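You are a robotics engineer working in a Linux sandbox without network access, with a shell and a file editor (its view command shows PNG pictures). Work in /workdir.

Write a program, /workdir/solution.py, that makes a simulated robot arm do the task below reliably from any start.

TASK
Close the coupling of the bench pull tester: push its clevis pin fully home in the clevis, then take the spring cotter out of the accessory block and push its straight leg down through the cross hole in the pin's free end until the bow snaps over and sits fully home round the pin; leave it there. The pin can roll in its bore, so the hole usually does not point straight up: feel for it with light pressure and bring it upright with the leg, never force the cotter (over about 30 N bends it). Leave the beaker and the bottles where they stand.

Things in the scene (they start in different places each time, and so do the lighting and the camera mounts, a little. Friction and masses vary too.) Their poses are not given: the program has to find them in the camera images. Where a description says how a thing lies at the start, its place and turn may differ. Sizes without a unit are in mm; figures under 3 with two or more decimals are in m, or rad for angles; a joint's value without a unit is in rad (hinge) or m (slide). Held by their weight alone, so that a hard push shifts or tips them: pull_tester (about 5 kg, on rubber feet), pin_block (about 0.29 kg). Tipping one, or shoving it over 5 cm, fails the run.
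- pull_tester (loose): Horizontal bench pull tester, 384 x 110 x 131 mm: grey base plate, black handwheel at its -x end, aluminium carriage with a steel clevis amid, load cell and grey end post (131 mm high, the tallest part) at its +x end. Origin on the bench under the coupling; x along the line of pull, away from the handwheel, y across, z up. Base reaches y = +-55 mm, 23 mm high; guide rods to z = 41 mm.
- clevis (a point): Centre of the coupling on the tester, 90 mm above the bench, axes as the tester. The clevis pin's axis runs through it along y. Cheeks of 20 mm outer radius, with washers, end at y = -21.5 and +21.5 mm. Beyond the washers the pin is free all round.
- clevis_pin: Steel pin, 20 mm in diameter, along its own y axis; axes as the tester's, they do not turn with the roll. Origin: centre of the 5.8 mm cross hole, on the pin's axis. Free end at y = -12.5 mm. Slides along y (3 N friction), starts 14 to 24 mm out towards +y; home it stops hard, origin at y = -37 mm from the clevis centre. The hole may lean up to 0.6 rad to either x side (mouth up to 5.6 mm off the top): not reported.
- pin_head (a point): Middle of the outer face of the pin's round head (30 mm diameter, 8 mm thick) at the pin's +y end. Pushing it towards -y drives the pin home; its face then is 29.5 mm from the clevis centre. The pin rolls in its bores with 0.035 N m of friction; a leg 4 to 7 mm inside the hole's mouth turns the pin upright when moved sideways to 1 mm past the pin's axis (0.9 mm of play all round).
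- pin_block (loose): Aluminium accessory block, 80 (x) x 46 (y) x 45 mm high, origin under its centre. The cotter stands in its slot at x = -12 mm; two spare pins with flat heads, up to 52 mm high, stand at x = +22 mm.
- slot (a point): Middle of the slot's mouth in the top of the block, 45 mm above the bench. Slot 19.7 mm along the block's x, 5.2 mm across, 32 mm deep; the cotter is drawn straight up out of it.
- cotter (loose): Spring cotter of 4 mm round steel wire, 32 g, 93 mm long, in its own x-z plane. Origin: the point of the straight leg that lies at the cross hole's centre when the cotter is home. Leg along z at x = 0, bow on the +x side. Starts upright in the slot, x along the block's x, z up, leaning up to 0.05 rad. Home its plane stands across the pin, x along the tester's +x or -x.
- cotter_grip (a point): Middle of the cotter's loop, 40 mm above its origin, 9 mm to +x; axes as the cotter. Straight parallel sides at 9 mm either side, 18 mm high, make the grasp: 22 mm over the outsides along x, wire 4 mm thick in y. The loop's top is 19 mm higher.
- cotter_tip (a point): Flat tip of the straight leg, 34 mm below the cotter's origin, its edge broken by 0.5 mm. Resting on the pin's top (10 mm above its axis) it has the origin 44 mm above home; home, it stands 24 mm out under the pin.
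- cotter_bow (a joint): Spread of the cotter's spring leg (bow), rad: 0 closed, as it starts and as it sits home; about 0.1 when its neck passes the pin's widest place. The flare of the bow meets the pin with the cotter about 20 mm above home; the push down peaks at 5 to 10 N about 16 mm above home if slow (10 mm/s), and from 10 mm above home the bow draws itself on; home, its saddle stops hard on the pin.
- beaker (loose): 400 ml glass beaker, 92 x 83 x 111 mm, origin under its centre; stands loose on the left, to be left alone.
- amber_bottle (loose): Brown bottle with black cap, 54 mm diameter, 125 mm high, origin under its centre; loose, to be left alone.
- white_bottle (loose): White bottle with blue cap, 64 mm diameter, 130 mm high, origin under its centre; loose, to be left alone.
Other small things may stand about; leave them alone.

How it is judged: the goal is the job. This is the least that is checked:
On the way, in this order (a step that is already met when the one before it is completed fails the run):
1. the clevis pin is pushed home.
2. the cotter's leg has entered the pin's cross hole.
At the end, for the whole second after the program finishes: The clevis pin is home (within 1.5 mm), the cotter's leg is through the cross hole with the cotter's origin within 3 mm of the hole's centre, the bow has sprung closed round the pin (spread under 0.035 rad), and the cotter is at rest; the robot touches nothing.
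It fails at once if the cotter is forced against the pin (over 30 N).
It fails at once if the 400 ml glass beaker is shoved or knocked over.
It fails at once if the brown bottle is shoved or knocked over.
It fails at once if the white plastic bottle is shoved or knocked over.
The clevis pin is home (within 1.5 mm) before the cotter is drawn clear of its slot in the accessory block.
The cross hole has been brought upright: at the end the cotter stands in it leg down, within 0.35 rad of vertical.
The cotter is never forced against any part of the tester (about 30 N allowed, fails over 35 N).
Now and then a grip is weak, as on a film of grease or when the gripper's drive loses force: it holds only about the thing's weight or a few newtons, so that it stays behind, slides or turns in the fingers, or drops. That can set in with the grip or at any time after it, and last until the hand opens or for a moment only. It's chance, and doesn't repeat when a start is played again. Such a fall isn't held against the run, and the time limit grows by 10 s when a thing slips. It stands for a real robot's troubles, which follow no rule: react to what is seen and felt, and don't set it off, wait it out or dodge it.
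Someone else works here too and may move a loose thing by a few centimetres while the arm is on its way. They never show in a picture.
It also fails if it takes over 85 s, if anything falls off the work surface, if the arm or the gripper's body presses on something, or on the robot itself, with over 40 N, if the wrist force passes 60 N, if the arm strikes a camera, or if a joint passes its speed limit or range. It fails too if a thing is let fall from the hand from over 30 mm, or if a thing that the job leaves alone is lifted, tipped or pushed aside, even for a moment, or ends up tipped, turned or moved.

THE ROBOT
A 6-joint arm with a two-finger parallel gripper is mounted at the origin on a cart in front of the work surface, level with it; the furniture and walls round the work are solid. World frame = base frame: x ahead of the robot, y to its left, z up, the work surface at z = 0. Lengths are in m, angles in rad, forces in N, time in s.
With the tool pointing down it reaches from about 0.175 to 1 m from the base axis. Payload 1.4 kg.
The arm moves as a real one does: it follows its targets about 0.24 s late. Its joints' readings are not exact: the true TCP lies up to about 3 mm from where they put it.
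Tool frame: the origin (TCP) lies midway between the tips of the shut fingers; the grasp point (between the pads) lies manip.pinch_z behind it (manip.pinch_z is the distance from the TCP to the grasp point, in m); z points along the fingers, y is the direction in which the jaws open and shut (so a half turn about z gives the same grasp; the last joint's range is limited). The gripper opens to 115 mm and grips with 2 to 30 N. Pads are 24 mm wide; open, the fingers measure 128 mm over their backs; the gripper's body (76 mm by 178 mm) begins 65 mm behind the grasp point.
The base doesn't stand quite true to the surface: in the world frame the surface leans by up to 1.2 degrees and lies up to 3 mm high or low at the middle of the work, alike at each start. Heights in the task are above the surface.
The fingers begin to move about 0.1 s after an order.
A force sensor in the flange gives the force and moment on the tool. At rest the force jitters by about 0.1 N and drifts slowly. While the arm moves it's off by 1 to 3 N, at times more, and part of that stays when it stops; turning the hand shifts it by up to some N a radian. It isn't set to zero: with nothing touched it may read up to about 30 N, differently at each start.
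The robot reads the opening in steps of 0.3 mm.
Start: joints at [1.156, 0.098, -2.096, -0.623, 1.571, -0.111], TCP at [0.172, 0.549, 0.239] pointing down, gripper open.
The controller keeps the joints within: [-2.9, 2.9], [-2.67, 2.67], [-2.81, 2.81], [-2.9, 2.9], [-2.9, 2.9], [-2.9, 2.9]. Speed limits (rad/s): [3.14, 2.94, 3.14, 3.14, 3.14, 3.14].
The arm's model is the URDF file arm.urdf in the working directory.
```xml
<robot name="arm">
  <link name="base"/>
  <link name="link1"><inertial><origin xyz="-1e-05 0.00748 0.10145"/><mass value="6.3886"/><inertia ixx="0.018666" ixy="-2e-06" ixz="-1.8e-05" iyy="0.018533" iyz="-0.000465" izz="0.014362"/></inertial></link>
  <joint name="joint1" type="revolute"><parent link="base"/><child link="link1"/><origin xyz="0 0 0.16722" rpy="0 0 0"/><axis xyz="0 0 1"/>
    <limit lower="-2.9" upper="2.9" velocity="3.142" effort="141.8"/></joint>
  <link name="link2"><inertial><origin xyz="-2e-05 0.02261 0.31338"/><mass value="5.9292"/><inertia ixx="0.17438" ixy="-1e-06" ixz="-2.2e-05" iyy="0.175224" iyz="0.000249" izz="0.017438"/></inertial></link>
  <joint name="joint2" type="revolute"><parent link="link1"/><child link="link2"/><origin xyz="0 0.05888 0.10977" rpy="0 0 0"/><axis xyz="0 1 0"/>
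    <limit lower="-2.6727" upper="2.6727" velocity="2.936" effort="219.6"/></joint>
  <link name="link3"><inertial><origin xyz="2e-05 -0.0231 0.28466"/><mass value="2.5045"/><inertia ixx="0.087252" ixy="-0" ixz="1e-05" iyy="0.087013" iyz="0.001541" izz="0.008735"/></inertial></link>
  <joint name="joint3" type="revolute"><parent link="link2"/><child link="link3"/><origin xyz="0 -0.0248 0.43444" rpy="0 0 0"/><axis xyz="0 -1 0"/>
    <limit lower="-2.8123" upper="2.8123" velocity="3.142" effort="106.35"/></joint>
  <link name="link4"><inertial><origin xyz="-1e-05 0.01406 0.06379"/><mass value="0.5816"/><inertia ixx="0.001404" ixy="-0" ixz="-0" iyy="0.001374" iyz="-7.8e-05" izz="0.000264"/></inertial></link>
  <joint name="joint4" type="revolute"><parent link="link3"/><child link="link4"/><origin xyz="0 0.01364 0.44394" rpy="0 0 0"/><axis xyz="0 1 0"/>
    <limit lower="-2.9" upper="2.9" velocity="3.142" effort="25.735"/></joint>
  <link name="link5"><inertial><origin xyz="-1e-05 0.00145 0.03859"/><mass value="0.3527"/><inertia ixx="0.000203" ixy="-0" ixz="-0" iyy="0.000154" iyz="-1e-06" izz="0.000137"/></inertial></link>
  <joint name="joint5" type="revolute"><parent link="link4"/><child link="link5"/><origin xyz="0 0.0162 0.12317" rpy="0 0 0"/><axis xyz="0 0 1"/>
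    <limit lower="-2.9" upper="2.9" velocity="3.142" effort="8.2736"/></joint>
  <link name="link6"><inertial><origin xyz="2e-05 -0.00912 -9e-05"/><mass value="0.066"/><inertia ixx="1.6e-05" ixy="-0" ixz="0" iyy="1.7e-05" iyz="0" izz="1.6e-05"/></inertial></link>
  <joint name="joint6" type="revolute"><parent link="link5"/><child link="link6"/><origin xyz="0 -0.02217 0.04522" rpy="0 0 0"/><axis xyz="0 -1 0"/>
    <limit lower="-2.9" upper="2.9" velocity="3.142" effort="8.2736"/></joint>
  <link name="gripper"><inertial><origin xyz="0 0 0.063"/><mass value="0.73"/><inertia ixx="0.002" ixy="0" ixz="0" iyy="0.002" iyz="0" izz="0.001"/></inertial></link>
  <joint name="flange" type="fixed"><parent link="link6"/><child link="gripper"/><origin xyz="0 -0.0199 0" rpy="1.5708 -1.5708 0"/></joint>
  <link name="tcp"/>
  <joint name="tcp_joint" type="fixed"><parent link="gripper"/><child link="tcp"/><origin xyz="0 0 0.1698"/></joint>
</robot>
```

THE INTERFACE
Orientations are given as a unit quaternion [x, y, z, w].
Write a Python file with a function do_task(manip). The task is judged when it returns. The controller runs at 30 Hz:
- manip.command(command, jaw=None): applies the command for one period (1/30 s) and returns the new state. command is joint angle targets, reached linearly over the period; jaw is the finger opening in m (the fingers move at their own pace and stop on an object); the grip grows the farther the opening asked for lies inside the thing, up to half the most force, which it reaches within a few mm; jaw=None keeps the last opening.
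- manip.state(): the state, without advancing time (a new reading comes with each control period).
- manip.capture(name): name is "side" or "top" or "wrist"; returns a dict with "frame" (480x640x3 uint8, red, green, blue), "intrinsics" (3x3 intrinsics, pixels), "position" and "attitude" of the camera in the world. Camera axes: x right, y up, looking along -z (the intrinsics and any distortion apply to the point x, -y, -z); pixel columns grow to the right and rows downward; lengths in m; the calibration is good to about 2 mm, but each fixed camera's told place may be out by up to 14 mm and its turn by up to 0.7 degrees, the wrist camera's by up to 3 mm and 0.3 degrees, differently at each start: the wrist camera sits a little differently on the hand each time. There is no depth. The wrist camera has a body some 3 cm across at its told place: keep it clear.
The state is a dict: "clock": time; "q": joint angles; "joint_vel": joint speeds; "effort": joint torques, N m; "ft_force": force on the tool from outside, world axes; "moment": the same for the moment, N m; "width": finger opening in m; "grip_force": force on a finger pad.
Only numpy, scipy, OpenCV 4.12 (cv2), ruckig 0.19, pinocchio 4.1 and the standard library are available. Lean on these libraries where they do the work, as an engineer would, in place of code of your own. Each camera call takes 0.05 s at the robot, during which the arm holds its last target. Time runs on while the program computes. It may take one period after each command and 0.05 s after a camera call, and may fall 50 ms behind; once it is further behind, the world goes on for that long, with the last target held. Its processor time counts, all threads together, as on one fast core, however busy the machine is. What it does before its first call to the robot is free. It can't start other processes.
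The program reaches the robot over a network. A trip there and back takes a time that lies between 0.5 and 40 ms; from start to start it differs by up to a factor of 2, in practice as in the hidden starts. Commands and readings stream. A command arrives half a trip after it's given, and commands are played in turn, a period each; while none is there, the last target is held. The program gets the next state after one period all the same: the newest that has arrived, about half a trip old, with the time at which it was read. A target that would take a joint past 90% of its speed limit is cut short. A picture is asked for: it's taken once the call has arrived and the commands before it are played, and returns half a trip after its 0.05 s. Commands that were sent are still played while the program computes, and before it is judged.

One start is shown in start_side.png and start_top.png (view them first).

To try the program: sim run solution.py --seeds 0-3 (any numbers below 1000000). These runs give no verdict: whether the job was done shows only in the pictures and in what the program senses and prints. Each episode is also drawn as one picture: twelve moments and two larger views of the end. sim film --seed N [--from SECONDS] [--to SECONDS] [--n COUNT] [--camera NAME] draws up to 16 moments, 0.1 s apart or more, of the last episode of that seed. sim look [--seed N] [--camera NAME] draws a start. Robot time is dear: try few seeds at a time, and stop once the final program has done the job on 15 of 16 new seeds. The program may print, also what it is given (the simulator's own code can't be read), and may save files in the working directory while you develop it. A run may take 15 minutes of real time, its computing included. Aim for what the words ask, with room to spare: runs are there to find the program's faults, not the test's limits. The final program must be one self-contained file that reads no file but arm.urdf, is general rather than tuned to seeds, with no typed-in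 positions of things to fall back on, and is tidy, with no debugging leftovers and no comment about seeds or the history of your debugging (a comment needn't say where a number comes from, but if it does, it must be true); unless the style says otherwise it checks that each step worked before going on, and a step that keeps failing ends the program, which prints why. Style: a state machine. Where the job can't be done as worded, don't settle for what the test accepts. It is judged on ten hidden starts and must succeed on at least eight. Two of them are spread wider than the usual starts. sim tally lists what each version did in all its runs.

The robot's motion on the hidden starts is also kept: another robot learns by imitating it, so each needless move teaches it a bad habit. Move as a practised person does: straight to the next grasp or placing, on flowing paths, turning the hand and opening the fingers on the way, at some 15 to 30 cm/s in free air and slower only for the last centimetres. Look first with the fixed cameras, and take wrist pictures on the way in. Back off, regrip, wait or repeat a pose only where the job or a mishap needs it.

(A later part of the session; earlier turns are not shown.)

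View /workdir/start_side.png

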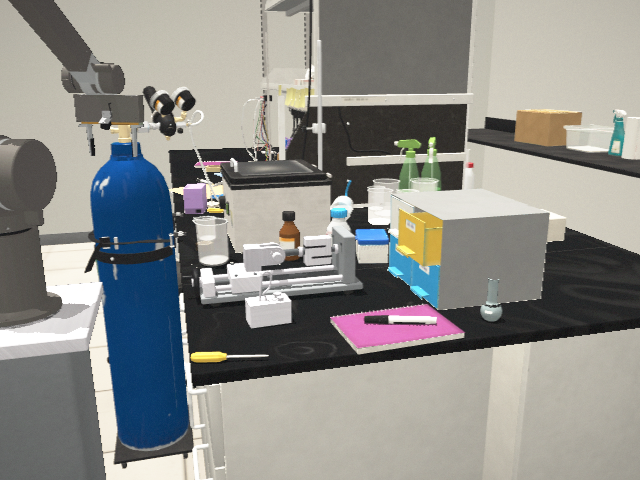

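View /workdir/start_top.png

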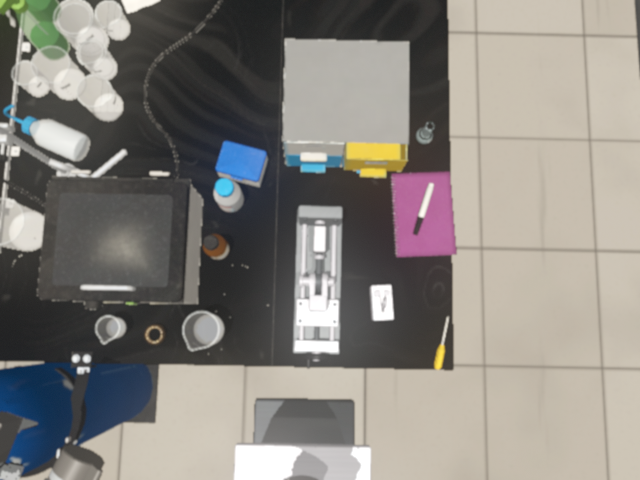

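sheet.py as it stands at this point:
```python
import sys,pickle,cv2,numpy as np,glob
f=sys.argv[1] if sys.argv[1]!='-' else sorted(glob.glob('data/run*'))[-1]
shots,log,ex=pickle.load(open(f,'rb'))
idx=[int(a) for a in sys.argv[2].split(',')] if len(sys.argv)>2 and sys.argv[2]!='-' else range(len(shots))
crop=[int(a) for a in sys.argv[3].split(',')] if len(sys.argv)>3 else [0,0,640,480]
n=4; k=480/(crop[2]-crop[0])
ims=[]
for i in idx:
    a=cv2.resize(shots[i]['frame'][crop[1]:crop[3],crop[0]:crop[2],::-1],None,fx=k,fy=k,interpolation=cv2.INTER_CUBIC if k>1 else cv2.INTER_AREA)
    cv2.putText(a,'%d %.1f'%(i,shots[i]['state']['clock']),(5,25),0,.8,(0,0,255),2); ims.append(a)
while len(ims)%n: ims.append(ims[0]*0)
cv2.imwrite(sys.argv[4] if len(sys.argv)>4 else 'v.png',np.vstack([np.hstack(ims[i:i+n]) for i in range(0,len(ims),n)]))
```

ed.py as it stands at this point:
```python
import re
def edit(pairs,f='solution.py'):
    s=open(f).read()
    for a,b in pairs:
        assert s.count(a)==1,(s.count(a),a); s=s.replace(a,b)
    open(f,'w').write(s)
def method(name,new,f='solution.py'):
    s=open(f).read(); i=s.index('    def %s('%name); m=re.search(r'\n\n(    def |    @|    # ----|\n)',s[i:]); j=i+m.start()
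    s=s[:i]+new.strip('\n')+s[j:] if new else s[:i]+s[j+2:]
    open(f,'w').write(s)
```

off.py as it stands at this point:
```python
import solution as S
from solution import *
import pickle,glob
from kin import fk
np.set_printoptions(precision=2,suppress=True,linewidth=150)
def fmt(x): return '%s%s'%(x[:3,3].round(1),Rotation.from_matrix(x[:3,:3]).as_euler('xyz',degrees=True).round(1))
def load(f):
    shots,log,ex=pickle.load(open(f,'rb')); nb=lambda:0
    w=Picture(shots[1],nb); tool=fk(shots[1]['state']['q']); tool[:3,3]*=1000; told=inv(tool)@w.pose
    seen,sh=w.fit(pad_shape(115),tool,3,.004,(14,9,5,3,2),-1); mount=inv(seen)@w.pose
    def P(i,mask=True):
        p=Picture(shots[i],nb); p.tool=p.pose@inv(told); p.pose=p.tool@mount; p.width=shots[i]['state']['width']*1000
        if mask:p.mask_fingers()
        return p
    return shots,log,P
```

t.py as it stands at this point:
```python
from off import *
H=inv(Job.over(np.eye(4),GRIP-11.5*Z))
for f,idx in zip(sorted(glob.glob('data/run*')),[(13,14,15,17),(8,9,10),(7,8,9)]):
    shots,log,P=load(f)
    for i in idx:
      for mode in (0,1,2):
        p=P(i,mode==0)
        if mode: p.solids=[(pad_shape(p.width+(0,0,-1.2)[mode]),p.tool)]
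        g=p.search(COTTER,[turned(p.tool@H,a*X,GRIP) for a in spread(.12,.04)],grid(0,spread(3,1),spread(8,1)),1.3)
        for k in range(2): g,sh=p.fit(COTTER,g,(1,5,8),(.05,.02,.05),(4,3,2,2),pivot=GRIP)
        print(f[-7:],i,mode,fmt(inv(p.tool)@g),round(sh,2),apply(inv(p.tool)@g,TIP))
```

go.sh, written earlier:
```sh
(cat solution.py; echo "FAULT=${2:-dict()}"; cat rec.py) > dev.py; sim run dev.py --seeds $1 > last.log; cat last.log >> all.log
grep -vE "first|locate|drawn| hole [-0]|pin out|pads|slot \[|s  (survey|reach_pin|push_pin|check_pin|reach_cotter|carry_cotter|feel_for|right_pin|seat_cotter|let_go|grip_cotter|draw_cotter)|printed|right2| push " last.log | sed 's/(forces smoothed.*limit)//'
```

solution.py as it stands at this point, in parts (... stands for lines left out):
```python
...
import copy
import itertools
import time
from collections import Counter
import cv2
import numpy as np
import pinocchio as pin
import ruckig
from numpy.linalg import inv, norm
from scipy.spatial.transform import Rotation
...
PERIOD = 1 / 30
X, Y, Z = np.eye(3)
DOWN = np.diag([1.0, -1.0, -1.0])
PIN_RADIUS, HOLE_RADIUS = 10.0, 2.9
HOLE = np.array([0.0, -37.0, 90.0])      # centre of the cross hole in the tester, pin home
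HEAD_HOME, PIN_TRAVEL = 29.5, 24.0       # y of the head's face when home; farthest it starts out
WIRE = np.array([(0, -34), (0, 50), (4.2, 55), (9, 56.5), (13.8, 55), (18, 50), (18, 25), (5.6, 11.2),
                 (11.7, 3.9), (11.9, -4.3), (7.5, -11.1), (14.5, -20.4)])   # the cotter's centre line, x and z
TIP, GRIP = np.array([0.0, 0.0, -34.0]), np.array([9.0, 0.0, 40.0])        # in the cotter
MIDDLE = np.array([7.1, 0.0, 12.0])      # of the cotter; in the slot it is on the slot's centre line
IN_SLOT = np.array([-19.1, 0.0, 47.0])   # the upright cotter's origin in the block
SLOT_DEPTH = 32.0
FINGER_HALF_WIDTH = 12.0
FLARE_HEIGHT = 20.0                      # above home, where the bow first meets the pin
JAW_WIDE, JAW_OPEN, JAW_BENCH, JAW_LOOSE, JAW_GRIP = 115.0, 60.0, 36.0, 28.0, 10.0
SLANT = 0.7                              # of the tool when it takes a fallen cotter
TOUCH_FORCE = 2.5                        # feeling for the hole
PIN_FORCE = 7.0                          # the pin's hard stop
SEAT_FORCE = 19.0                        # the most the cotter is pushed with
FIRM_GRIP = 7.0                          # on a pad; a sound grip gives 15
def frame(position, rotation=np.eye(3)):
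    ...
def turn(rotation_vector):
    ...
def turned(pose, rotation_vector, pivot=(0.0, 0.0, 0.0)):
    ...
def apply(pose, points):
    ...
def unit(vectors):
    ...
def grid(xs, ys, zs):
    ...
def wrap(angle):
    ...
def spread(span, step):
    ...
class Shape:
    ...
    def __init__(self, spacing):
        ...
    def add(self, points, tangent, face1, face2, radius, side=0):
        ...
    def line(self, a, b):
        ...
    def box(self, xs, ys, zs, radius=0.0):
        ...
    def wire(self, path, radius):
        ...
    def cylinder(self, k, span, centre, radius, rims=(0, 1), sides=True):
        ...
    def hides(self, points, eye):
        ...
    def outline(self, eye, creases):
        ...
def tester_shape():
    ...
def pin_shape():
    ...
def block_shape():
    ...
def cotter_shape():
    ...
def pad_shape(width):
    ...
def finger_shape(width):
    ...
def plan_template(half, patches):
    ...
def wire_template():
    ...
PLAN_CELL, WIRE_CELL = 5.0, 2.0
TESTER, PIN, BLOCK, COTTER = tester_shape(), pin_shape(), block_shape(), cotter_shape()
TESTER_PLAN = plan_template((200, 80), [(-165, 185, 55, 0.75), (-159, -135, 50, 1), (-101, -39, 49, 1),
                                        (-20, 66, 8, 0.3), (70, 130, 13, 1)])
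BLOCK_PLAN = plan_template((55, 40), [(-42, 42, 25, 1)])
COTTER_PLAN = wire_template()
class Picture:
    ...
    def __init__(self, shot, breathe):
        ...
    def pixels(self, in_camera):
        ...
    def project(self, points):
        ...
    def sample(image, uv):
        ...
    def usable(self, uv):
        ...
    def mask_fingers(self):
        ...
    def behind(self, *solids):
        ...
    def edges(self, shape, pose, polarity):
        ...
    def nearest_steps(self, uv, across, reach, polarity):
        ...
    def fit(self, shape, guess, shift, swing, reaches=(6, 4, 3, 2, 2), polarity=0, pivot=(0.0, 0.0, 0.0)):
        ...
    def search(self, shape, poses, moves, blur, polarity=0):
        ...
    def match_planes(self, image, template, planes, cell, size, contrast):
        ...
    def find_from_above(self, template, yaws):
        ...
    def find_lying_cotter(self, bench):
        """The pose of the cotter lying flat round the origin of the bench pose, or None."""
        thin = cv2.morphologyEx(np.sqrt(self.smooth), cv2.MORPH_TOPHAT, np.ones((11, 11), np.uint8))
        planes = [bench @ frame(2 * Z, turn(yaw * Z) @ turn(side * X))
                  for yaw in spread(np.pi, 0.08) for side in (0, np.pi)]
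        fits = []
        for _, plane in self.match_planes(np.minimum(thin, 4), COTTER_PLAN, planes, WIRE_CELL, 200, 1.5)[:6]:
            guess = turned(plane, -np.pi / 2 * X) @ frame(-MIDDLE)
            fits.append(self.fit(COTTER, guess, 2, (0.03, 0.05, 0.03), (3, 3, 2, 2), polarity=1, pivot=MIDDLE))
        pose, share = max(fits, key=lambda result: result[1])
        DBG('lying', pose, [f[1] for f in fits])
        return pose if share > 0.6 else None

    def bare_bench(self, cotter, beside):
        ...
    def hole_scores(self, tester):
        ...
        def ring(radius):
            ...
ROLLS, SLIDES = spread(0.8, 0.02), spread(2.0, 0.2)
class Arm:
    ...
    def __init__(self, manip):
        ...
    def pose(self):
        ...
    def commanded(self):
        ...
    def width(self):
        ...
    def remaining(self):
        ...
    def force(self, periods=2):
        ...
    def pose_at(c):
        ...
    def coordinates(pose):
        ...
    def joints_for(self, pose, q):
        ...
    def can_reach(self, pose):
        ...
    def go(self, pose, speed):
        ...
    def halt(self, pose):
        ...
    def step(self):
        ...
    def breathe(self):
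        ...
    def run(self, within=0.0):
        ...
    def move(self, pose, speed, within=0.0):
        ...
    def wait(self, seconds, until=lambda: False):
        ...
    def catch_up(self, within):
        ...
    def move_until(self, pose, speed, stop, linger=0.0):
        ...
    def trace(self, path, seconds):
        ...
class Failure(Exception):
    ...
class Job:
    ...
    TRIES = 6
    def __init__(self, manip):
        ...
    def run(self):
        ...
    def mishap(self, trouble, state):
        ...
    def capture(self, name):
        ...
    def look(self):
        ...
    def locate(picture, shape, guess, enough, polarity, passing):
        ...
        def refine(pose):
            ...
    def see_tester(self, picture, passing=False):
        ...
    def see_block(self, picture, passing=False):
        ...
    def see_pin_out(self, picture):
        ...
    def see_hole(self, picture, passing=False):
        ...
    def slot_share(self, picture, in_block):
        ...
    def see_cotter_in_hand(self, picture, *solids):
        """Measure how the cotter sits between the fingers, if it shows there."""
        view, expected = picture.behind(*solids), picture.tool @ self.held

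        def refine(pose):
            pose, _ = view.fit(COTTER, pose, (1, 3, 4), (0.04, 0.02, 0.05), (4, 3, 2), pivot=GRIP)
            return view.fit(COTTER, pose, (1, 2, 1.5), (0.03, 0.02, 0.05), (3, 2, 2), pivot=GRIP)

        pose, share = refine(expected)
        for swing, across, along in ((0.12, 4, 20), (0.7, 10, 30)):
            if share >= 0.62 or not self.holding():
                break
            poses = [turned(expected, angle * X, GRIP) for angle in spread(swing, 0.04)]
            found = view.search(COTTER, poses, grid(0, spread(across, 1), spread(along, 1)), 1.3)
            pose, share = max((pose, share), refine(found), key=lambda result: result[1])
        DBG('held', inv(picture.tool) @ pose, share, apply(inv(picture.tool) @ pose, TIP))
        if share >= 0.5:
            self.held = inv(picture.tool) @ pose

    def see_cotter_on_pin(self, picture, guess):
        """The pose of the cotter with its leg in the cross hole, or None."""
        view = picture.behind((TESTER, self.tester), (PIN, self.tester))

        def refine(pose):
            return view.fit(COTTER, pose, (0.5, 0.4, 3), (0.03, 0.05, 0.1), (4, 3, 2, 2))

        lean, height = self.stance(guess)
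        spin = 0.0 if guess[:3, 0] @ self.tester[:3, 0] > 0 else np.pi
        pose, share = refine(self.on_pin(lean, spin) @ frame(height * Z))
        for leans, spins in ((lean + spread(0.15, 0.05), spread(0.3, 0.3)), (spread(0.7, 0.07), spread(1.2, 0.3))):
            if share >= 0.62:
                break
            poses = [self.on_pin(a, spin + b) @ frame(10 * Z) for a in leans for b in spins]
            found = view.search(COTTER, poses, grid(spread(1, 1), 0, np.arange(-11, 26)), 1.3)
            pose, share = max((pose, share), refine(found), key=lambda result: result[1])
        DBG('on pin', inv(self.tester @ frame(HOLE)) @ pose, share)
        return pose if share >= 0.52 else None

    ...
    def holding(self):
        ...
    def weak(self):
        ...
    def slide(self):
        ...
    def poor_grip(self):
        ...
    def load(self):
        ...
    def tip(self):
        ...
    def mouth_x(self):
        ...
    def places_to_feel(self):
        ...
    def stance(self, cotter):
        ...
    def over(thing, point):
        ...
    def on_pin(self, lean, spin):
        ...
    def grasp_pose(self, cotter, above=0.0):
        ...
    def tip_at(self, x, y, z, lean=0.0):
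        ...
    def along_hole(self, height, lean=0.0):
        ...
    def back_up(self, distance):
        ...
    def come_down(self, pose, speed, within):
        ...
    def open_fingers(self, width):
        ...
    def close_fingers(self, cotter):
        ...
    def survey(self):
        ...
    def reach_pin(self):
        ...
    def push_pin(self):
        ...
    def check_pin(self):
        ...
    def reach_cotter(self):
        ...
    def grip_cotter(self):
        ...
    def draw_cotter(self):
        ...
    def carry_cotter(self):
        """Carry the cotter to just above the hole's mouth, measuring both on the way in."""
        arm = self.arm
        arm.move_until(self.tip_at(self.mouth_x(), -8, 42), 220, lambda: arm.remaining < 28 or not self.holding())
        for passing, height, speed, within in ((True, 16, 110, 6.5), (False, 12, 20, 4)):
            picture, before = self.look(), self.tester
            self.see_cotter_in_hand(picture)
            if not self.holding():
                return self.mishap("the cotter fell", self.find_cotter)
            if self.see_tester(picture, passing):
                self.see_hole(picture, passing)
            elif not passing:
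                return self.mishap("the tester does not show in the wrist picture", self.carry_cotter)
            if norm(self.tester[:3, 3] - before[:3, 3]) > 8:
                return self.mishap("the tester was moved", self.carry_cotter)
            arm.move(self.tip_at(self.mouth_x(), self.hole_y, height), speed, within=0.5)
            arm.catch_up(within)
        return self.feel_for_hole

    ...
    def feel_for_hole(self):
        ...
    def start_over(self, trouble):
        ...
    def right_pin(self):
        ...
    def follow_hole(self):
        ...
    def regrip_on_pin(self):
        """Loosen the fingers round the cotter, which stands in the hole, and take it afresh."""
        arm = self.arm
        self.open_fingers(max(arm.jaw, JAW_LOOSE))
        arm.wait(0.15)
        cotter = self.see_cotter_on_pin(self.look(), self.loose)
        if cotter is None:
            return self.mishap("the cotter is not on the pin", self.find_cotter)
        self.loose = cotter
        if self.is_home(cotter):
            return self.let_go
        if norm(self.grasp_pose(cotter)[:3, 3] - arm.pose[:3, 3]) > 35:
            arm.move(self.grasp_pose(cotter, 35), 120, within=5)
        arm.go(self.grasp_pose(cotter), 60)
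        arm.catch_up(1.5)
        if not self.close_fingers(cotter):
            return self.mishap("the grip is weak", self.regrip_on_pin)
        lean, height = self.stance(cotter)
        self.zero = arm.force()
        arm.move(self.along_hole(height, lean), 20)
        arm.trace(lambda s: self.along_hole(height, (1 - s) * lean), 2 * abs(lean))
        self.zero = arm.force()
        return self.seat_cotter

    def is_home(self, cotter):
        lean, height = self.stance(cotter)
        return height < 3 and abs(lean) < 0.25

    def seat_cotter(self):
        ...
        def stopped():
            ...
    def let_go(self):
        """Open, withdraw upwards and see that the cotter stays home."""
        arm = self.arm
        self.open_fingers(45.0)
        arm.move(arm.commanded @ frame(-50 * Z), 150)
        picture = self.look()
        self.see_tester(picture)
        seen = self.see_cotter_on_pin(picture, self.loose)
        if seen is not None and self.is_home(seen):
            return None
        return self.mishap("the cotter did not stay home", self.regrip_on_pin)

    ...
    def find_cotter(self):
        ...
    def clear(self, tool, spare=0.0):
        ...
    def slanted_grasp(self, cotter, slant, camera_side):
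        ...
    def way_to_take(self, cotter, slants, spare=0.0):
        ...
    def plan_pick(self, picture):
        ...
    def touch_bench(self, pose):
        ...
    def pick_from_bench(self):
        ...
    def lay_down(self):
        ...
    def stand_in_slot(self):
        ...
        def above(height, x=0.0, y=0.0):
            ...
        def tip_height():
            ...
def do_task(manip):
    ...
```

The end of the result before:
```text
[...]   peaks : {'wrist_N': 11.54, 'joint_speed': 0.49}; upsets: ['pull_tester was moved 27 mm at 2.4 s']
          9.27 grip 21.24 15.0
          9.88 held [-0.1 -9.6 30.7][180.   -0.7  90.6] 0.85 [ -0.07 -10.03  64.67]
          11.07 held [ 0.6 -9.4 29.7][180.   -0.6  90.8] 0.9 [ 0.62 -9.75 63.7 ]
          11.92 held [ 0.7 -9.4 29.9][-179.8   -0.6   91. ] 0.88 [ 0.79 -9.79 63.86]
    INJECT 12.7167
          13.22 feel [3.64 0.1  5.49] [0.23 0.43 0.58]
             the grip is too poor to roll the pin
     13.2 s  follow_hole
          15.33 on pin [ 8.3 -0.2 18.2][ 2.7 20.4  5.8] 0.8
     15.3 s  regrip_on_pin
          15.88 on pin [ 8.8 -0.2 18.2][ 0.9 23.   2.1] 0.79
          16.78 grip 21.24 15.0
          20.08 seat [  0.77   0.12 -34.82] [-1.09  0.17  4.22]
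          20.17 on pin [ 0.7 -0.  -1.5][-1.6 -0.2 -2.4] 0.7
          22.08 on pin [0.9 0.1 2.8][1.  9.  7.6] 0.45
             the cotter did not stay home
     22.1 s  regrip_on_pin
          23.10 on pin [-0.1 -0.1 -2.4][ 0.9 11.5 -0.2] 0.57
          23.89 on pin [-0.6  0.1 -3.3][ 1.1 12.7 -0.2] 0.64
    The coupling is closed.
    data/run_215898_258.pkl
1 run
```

```bash
cd /workdir; python sheet.py data/run_215898_258.pkl 12,13,14,15 190,120,400,380;tail -22 last.log
```

View /workdir/v.png

```text
          15.33 on pin [ 8.3 -0.2 18.2][ 2.7 20.4  5.8] 0.8
     15.3 s  regrip_on_pin
          15.88 on pin [ 8.8 -0.2 18.2][ 0.9 23.   2.1] 0.79
          16.78 grip 21.24 15.0
     17.9 s  seat_cotter
          20.08 seat [  0.77   0.12 -34.82] [-1.09  0.17  4.22]
          20.17 on pin [ 0.7 -0.  -1.5][-1.6 -0.2 -2.4] 0.7
     20.1 s  let_go
          21.25 first 0.67
          21.25 locate [544.5 -12.7   2.1][ -0.3  -1.1 -11.4] 0.67
          22.08 on pin [0.9 0.1 2.8][1.  9.  7.6] 0.45
             the cotter did not stay home
     22.1 s  regrip_on_pin
          23.10 on pin [-0.1 -0.1 -2.4][ 0.9 11.5 -0.2] 0.57
     23.1 s  let_go
          23.89 first 0.71
          23.89 locate [544.6 -12.9   2.2][ -0.4  -1.1 -11.4] 0.71
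          23.89 on pin [-0.6  0.1 -3.3][ 1.1 12.7 -0.2] 0.64
    The coupling is closed.
    data/run_215898_258.pkl
seed 23 drawn, picture: /workdir/pics/film_35_23.png
1 run
```

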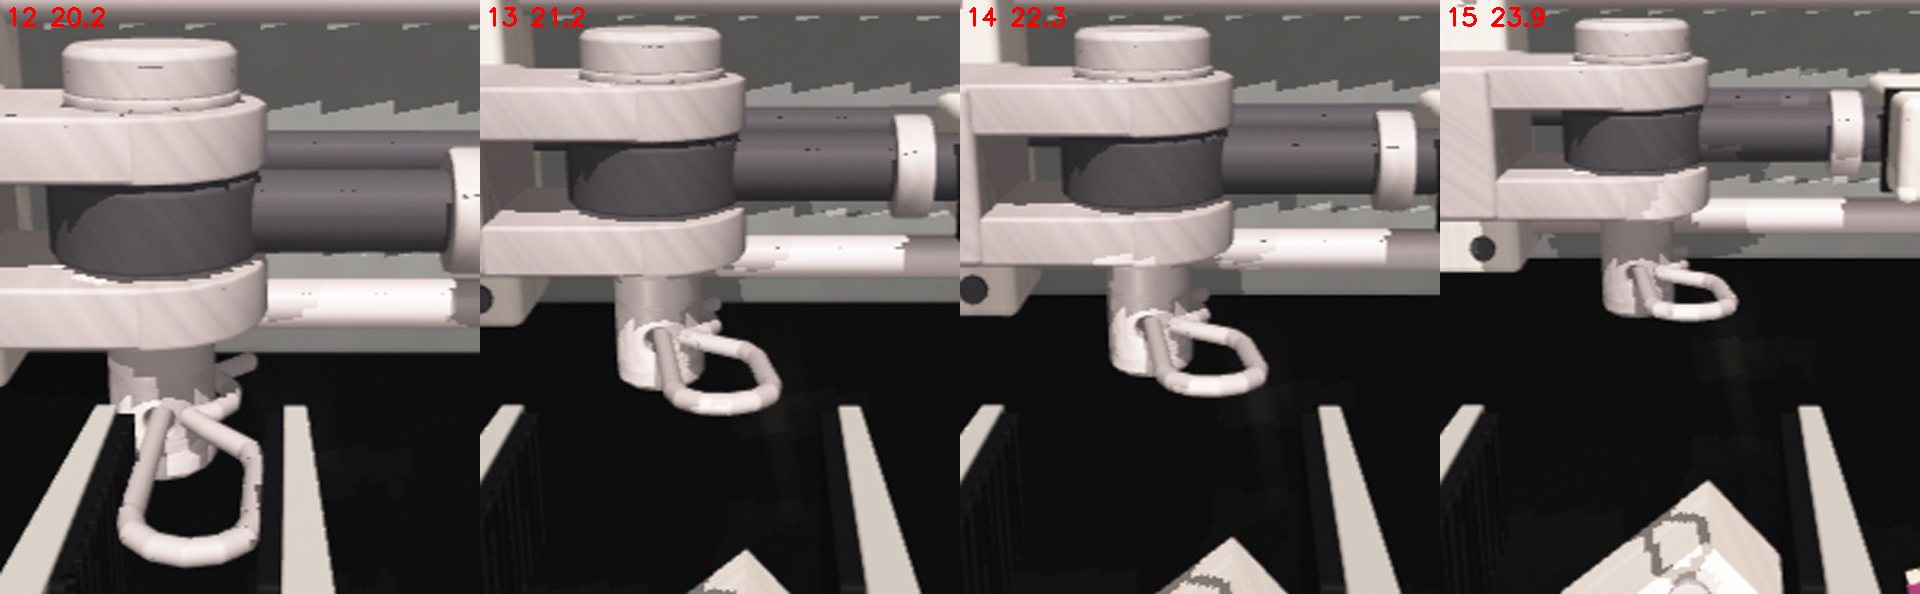

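```bash
cd /workdir; python - <<'E'
from ed import *
edit([("((lean + spread(0.15, 0.05), spread(0.3, 0.3)), (spread(0.7, 0.07), spread(1.2, 0.3)))","((lean + spread(0.27, 0.03), spread(0.15, 0.15)), (spread(0.7, 0.05), spread(1.2, 0.3)))"),
("height < 3 and abs(lean) < 0.25","height < 4 and abs(lean) < 0.3"),
("        arm.trace(lambda s: self.along_hole(height, (1 - s) * lean), 2 * abs(lean))\n",
"""        if abs(lean) > 0.05:
            past = -0.07 * np.sign(lean)                 # takes up the leg's play in the hole
            arm.trace(lambda s: self.along_hole(height, (1 - s) * lean + s * past), 2 * abs(lean - past))
"""),
("        arm.move(arm.commanded @ frame(-50 * Z), 150)\n","        height = apply(inv(self.loose), arm.commanded[:3, 3])[2]\n        arm.move(arm.commanded @ frame(-max(0, 80 - height) * Z), 150)\n"),
])
E
sh go.sh 16 "dict(weak=('carry_cotter',1.0,0.02175))"; sh go.sh 11 "dict(weak=('right_pin',0.25,0.02175))";  sh go.sh 24 "dict(weak=('seat_cotter',0.2,0.02175))"; sh go.sh 25 "dict(drop=('carry_cotter',1.6,0.45,0.026))"; sh go.sh 26 "dict(drop=('carry_cotter',0.0,0.45,0.026))"
```

```text
seed 16: ran (24.49 s)
  peaks : {'wrist_N': 13.82, 'joint_speed': 0.43}; upsets: ['pull_tester was moved 20 mm at 2.4 s']
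          9.72 grip 21.24 15.0
          10.32 held [ 0.2 -9.6 30.1][-179.9   -0.7   90.6] 0.88 [ 0.27 -9.99 64.09]
    INJECT weak 11.525
          11.96 held [ 0.5 -9.6 30.1][-179.6   -0.7   90.6] 0.91 [ 0.71 -9.97 64.14]
          12.73 held [ 0.4 -9.6 30.1][-179.6   -0.7   90.2] 0.88 [  0.62 -10.04  64.14]
          13.97 feel [-4.59  0.    5.66] [-0.07 -0.2   0.07]
             the grip is too poor to roll the pin
     14.0 s  follow_hole
          16.20 on pin [-9.9  0.  19.3][  0.  -27.8  -0.7] 0.85
     16.1 s  regrip_on_pin
          16.60 on pin [-10.2  -0.   18.6][ -0.1 -30.6  -0.5] 0.85
          17.33 grip 21.24 14.99
          20.87 seat [  0.16   0.32 -34.46] [2.75 0.14 4.5 ]
          20.94 on pin [ 0.5  0.  -0.4][-1.1  0.6 -0.3] 0.75
          23.18 on pin [-0.2  0.1  1.2][ 2.8 13.9  4.4] 0.59
    The coupling is closed.
    data/run_215958_67.pkl
1 run
seed 11: ran (30.03 s)
  peaks : {'wrist_N': 11.19, 'joint_speed': 0.34}
          9.60 grip 21.24 15.0
          10.22 held [ 0.2 -9.6 29.8][-180.    -0.8   90.2] 0.75 [  0.22 -10.11  63.76]
          11.47 held [-0.4 -9.6 31.3][-179.8   -0.7   90.7] 0.86 [ -0.24 -10.02  65.34]
          12.35 held [ 0.1 -9.6 30.3][-179.9   -0.7   90.5] 0.91 [  0.16 -10.    64.29]
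          13.78 feel [4.58 0.01 5.7 ] [-0.7  -0.1   0.17]
    INJECT weak 14.0833
          14.32 right [2.44 0.01 2.99] [0.64 0.36 0.51]
             the grip is too poor to roll the pin
     14.3 s  follow_hole
          16.20 on pin [ 5.9  0.2 19.6][ 0.4 16.8 -0.5] 0.83
     16.1 s  regrip_on_pin
          16.82 on pin [ 6.7  0.1 19. ][ 0.5 19.5 -0.3] 0.81
          17.68 grip 21.24 14.99
          21.45 seat [  1.29  -0.06 -37.85] [-0.42  0.87  4.24]
          21.53 on pin [ 0.8 -0.4 -2.6][ 1.1  0.2 -0.1] 0.69
          23.78 on pin [ 1.7 -0.1  5.8][ 0.4  4.5 -1.6] 0.59
             the cotter did not stay home
     23.8 s  regrip_on_pin
          24.20 on pin [1.  0.1 4.1][2.1 5.5 1.2] 0.66
          25.90 grip 21.24 15.0
          27.13 seat [  2.82   0.34 -31.01] [2.47 0.25 5.77]
          27.42 on pin [ 0.4  0.2 -0.1][ 1.6 -1.9  1.2] 0.68
          28.70 on pin [0.2 0.2 2.2][2.7 6.1 1.8] 0.81
    The coupling is closed.
    data/run_216007_452.pkl
1 run
seed 24: ran (20.97 s)
  peaks : {'wrist_N': 13.64, 'joint_speed': 0.27}; upsets: ['pull_tester was moved 35 mm at 2.7 s']
          9.14 grip 21.24 15.0
          9.74 held [ 0.5 -9.3 29.5][179.8  -0.3  90.6] 0.87 [ 0.41 -9.51 63.49]
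          10.47 held [ 0.3 -9.5 30.3][-179.7   -0.5   90.4] 0.9 [ 0.51 -9.78 64.3 ]
          11.57 held [ 0.5 -9.4 30.3][-179.8   -0.3   90.9] 0.85 [ 0.61 -9.63 64.26]
          12.81 feel [0.82 0.02 5.73] [-0.08 -0.18  0.1 ]
    INJECT weak 14.0083
          14.24 seat [  1.58  -0.65 -15.08] [0.38 0.79 5.92]
          14.31 on pin [ 1.  -0.1 19.3][0.7 0.5 0.1] 0.75
             the cotter is not home
     14.2 s  regrip_on_pin
          14.72 on pin [ 1.3 -0.3 18.3][ 0.1  1.6 -0.9] 0.66
          15.55 grip 21.24 15.0
          18.02 seat [  0.55  -0.57 -36.53] [-0.33  0.31  4.48]
          18.32 on pin [0.9 0.1 1.6][ 1.  -0.   4.3] 0.72
          19.65 on pin [ 0.3 -0.   1.5][ 0.3  9.7 -0.1] 0.76
    The coupling is closed.
    data/run_216040_175.pkl
1 run
seed 25: ran (18.1 s)
  peaks : {'wrist_N': 9.88, 'joint_speed': 0.23}
          9.74 grip 21.24 15.0
          10.36 held [ 0.  -9.6 30.5][-179.8   -0.8   90.6] 0.77 [  0.15 -10.11  64.5 ]
          11.84 held [-0.3 -9.6 31.1][-179.6   -0.6   90.8] 0.89 [-0.04 -9.99 65.13]
    INJECT 12.2083
          13.37 held [ 10.6 -10.2  48.7][-173.8   -0.3   90.8] 0.18 [ 14.21 -10.39  82.53]
             the cotter fell
     13.4 s  find_cotter
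          15.22 on pin [-1.2 -0.  -0.8][-3.1 -6.   5.2] 0.27
          16.77 lying [704.1   7.3   7.2][-91.    0.3  85.5] [0.6  0.   0.66 0.   0.63 0.39]
    Stopped: the fallen cotter lies where the gripper cannot get at it.
    data/run_216072_748.pkl
1 run
seed 26: ran (26.42 s)
  peaks : {'wrist_N': 13.41, 'joint_speed': 0.29}
          9.18 grip 21.24 15.0
          9.79 held [ 0.3 -9.7 30.2][180.   -0.8  89.9] 0.9 [  0.26 -10.16  64.21]
    INJECT 10.025
          10.79 held [ 1.  -9.9 29.2][-178.4   -1.3   89.3] 0.31 [  1.97 -10.7   63.14]
             the cotter fell
     10.7 s  find_cotter
          12.80 lying [ 425.2 -341.9    5.4][-91.3   0.3  77.1] [0.39 0.43 0.4  0.41 0.41 0.39]
          15.18 grip 21.24 15.0
          15.78 held [ -2.4 -10.   32.3][179.   -1.3  88.6] 0.65 [ -3.02 -10.73  66.31]
             the cotter slips in the fingers
          16.81 grip 21.24 14.99
          17.42 held [ -2.1 -10.   31.7][180.   -1.3  91.1] 0.68 [ -2.12 -10.78  65.65]
          18.52 held [ -1.5 -10.   30.4][-180.    -1.3   93. ] 0.71 [ -1.42 -10.74  64.37]
          19.43 held [-0.8 -9.8 29.5][-177.7   -0.9   90.9] 0.86 [  0.56 -10.29  63.48]
          20.79 feel [0.8  0.08 5.57] [0.04 0.65 0.05]
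          23.76 seat [  0.29  -0.3  -34.72] [0.12 0.5  4.42]
          23.82 on pin [ 0.9  0.1 -0.4][ 0.8 -0.9  1. ] 0.81
          25.10 on pin [0.7 0.  2. ][1.  7.9 1. ] 0.72
    The coupling is closed.
    data/run_216119_843.pkl
1 run
```

```bash
cd /workdir; python - <<'E'
import pickle,cv2,numpy as np
def g(f,i,c):
    s=pickle.load(open(f,'rb'))[0]; return cv2.resize(s[i]['frame'][c[1]:c[3],c[0]:c[2],::-1],(640,480),interpolation=cv2.INTER_CUBIC)
A='data/run_215958_67.pkl';B='data/run_216072_748.pkl';C='data/run_216119_843.pkl'
cv2.imwrite('v.png',np.vstack([np.hstack([g(A,-1,(200,170,400,320)),g('data/run_216007_452.pkl',-4,(200,170,400,320)),g(B,-2,(0,0,640,480))]),np.hstack([g(B,-1,(0,0,640,480)),g(C,-6,(170,200,410,380)),g(C,-7,(170,200,410,380))])]))
E
```

View /workdir/v.png

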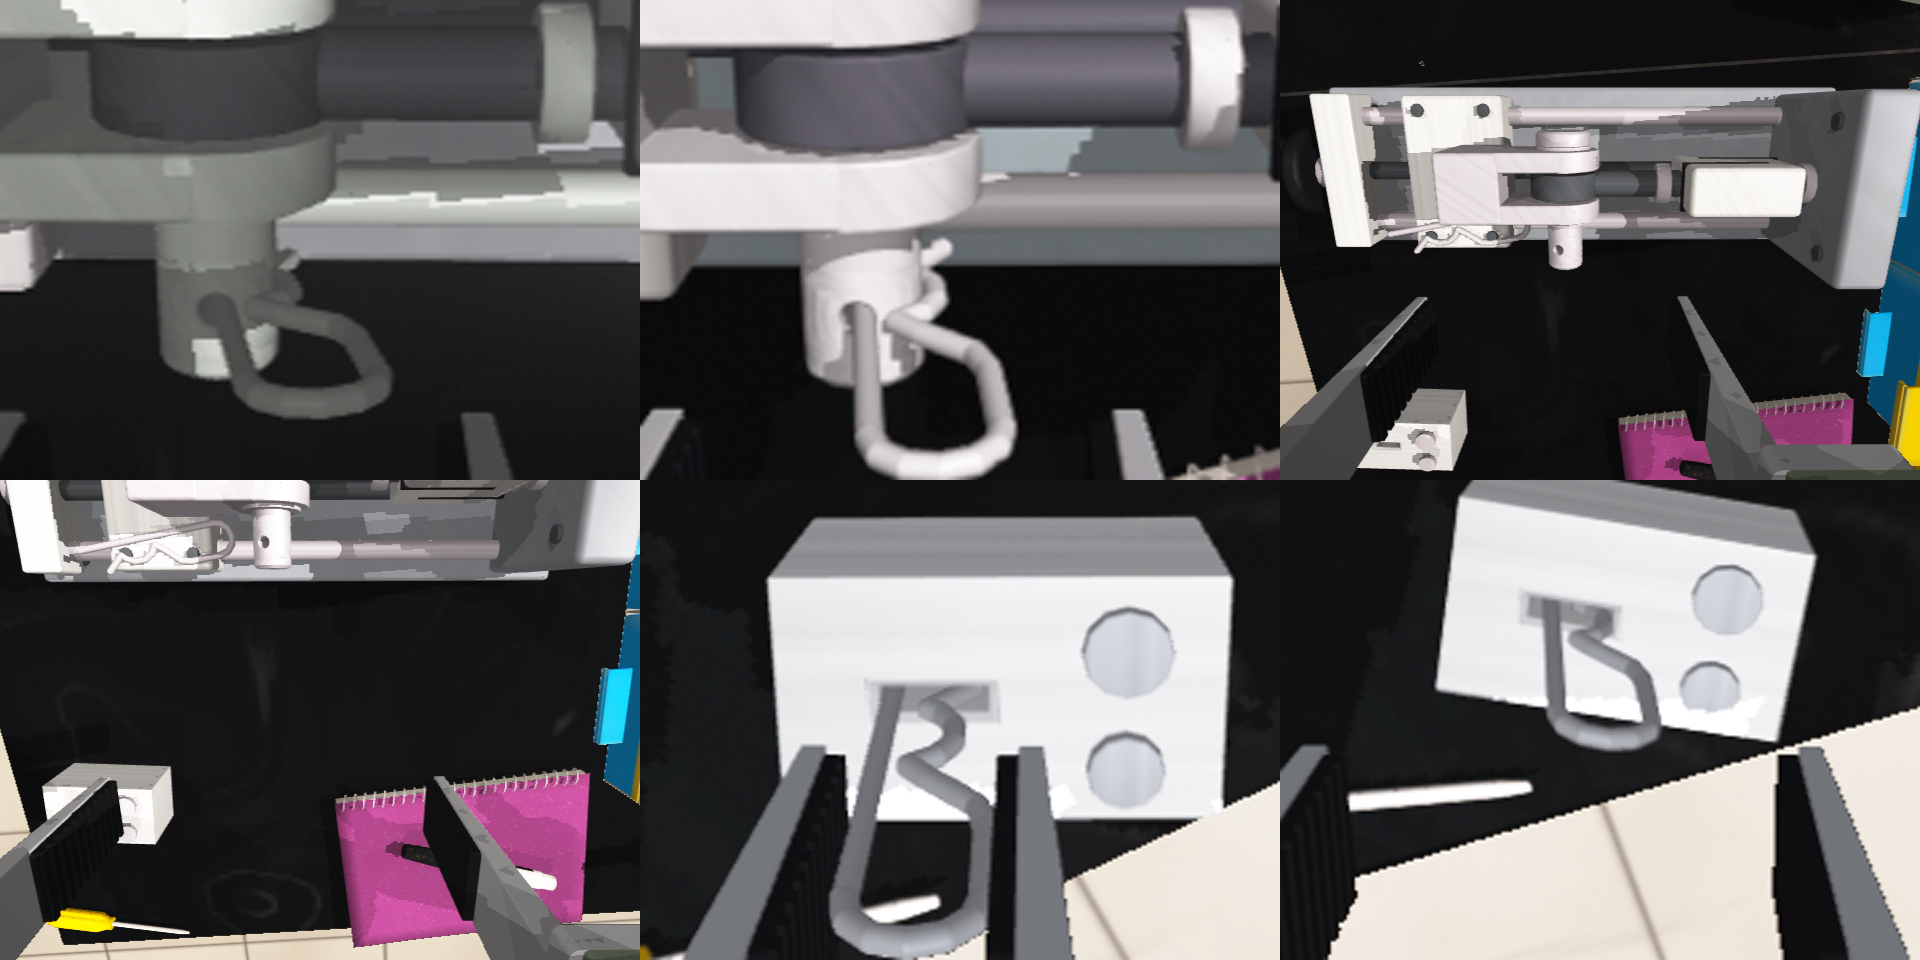

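```bash
cd /workdir; python - <<'E'
from ed import *
edit([("""        for swing, across, along in ((0.12, 4, 20), (0.7, 10, 30)):
            if share >= 0.62 or not self.holding():
                break
            poses = [turned(expected, angle * X, GRIP) for angle in spread(swing, 0.04)]
""","""        for enough, swings, across, along in ((0.8, spread(0.08, 0.02), 3, 7), (0.62, spread(0.15, 0.03), 4, 22),
                                              (0.5, spread(0.7, 0.04), 10, 30)):
            if share >= enough or not self.holding():
                break
            poses = [turned(expected, angle * X, GRIP) for angle in swings]
"""),
("return pose if share > 0.6 else None","return pose if share > 0.75 else None"),
("""            past = -0.07 * np.sign(lean)                 # takes up the leg's play in the hole
""","""            bow_side = np.sign(cotter[:3, 0] @ self.tester[:3, 0])
            past = -0.07 * bow_side if lean * bow_side > 0 else 0.0     # let go, it leans to its bow
"""),
("""        lean, height = self.stance(cotter)
        return height < 4 and abs(lean) < 0.3""",'''        """Whether the bow is over the pin; let go, it either rests on its flare or draws itself home."""
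        lean, height = self.stance(cotter)
        return height < (4 if self.holding() else 8) and abs(lean) < 0.33'''),
("""            picture, before = self.look(), self.tester
            self.see_cotter_in_hand(picture)
            if not self.holding():
                return self.mishap("the cotter fell", self.find_cotter)
""","""            picture, before = self.look(), self.tester
            self.see_cotter_in_hand(picture)
            if not self.holding():
                return self.mishap("the cotter fell", self.find_cotter)
"""),
])
E
cat > t.py <<'E'
from off import *
import sys
res=[]
def DBG(*a): res.append(a)
S.DBG=DBG
H=inv(Job.over(np.eye(4),GRIP-11.5*Z))
rng=np.random.default_rng(0)
for f in ['data/run_216119_843.pkl']+sorted(glob.glob('data/run*'))[3:22:2]:
    shots,log,P=load(f)
    for i,s in enumerate(shots):
        if s['name']!='wrist' or not 20<s['state']['width']*1000<23: continue
        p=P(i)
        if p.tool[2,3]<165: continue
        out=[]
        for k in range(6):
            j=Job.__new__(Job); j.holding=lambda:True
            j.held=H if k==0 else turned(H@frame((0,rng.uniform(-2,2),rng.uniform(-5,5))),rng.uniform(-.05,.05)*X,GRIP)
            t=time.process_time(); j.see_cotter_in_hand(p); out.append([*apply(j.held,TIP),res[-1][2],time.process_time()-t])
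        out=np.array(out); print(f[-7:],i,out[0],'spread',np.ptp(out,axis=0)[:4],out[:,4].max().round(2))
E
python t.py
```

```text
843.pkl 14 [  0.77 -10.13  62.59   0.87   0.03] spread [0.22 0.08 0.81 0.01] 0.05
843.pkl 15 [  0.56 -10.27  63.25   0.86   0.01] spread [0.09 0.04 0.5  0.  ] 0.02
_67.pkl 8 [ 0.4  -9.9  63.81  0.85  0.01] spread [0.14 0.06 0.79 0.02] 0.03
_67.pkl 9 [ 0.26 -9.98 64.1   0.85  0.01] spread [0.96 0.32 2.78 0.05] 0.03
738.pkl 8 [-0.18 -9.62 63.69  0.91  0.01] spread [0.11 0.04 0.37 0.01] 0.02
738.pkl 9 [-0.16 -9.62 63.79  0.91  0.01] spread [0.28 0.09 0.93 0.01] 0.02
281.pkl 9 [  0.13 -10.04  64.42   0.9    0.01] spread [0.88 0.32 2.59 0.07] 0.02
281.pkl 10 [  0.18 -10.02  64.15   0.89   0.01] spread [0.07 0.03 0.23 0.  ] 0.03
895.pkl 8 [ 0.48 -9.84 63.89  0.87  0.01] spread [0.34 0.11 1.07 0.01] 0.01
895.pkl 9 [ 0.32 -9.91 64.26  0.89  0.01] spread [0.14 0.05 0.46 0.01] 0.02
382.pkl 8 [-0.18 -9.09 62.32  0.87  0.01] spread [0.16 0.05 0.56 0.  ] 0.02
382.pkl 9 [-0.5  -9.2  63.03  0.87  0.01] spread [0.17 0.06 0.51 0.  ] 0.01
457.pkl 8 [ 0.16 -9.05 62.28  0.85  0.01] spread [0.31 0.07 1.06 0.03] 0.02
457.pkl 9 [-0.55 -9.2  63.69  0.89  0.01] spread [0.31 0.09 0.92 0.04] 0.02
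_67.pkl 8 [ 0.61 -9.95 64.19  0.91  0.01] spread [0.17 0.05 0.5  0.01] 0.02
_67.pkl 9 [  0.57 -10.01  64.19   0.88   0.01] spread [0.06 0.02 0.2  0.  ] 0.02
718.pkl 8 [  0.29 -10.07  64.94   0.88   0.01] spread [0.08 0.04 0.26 0.01] 0.02
718.pkl 9 [  0.28 -10.11  64.65   0.89   0.01] spread [0.72 0.3  2.55 0.1 ] 0.02
582.pkl 8 [ 0.19 -9.72 64.11  0.88  0.01] spread [0.35 0.13 1.08 0.02] 0.02
582.pkl 9 [ 0.34 -9.63 64.02  0.88  0.01] spread [0.12 0.04 0.43 0.01] 0.02
```

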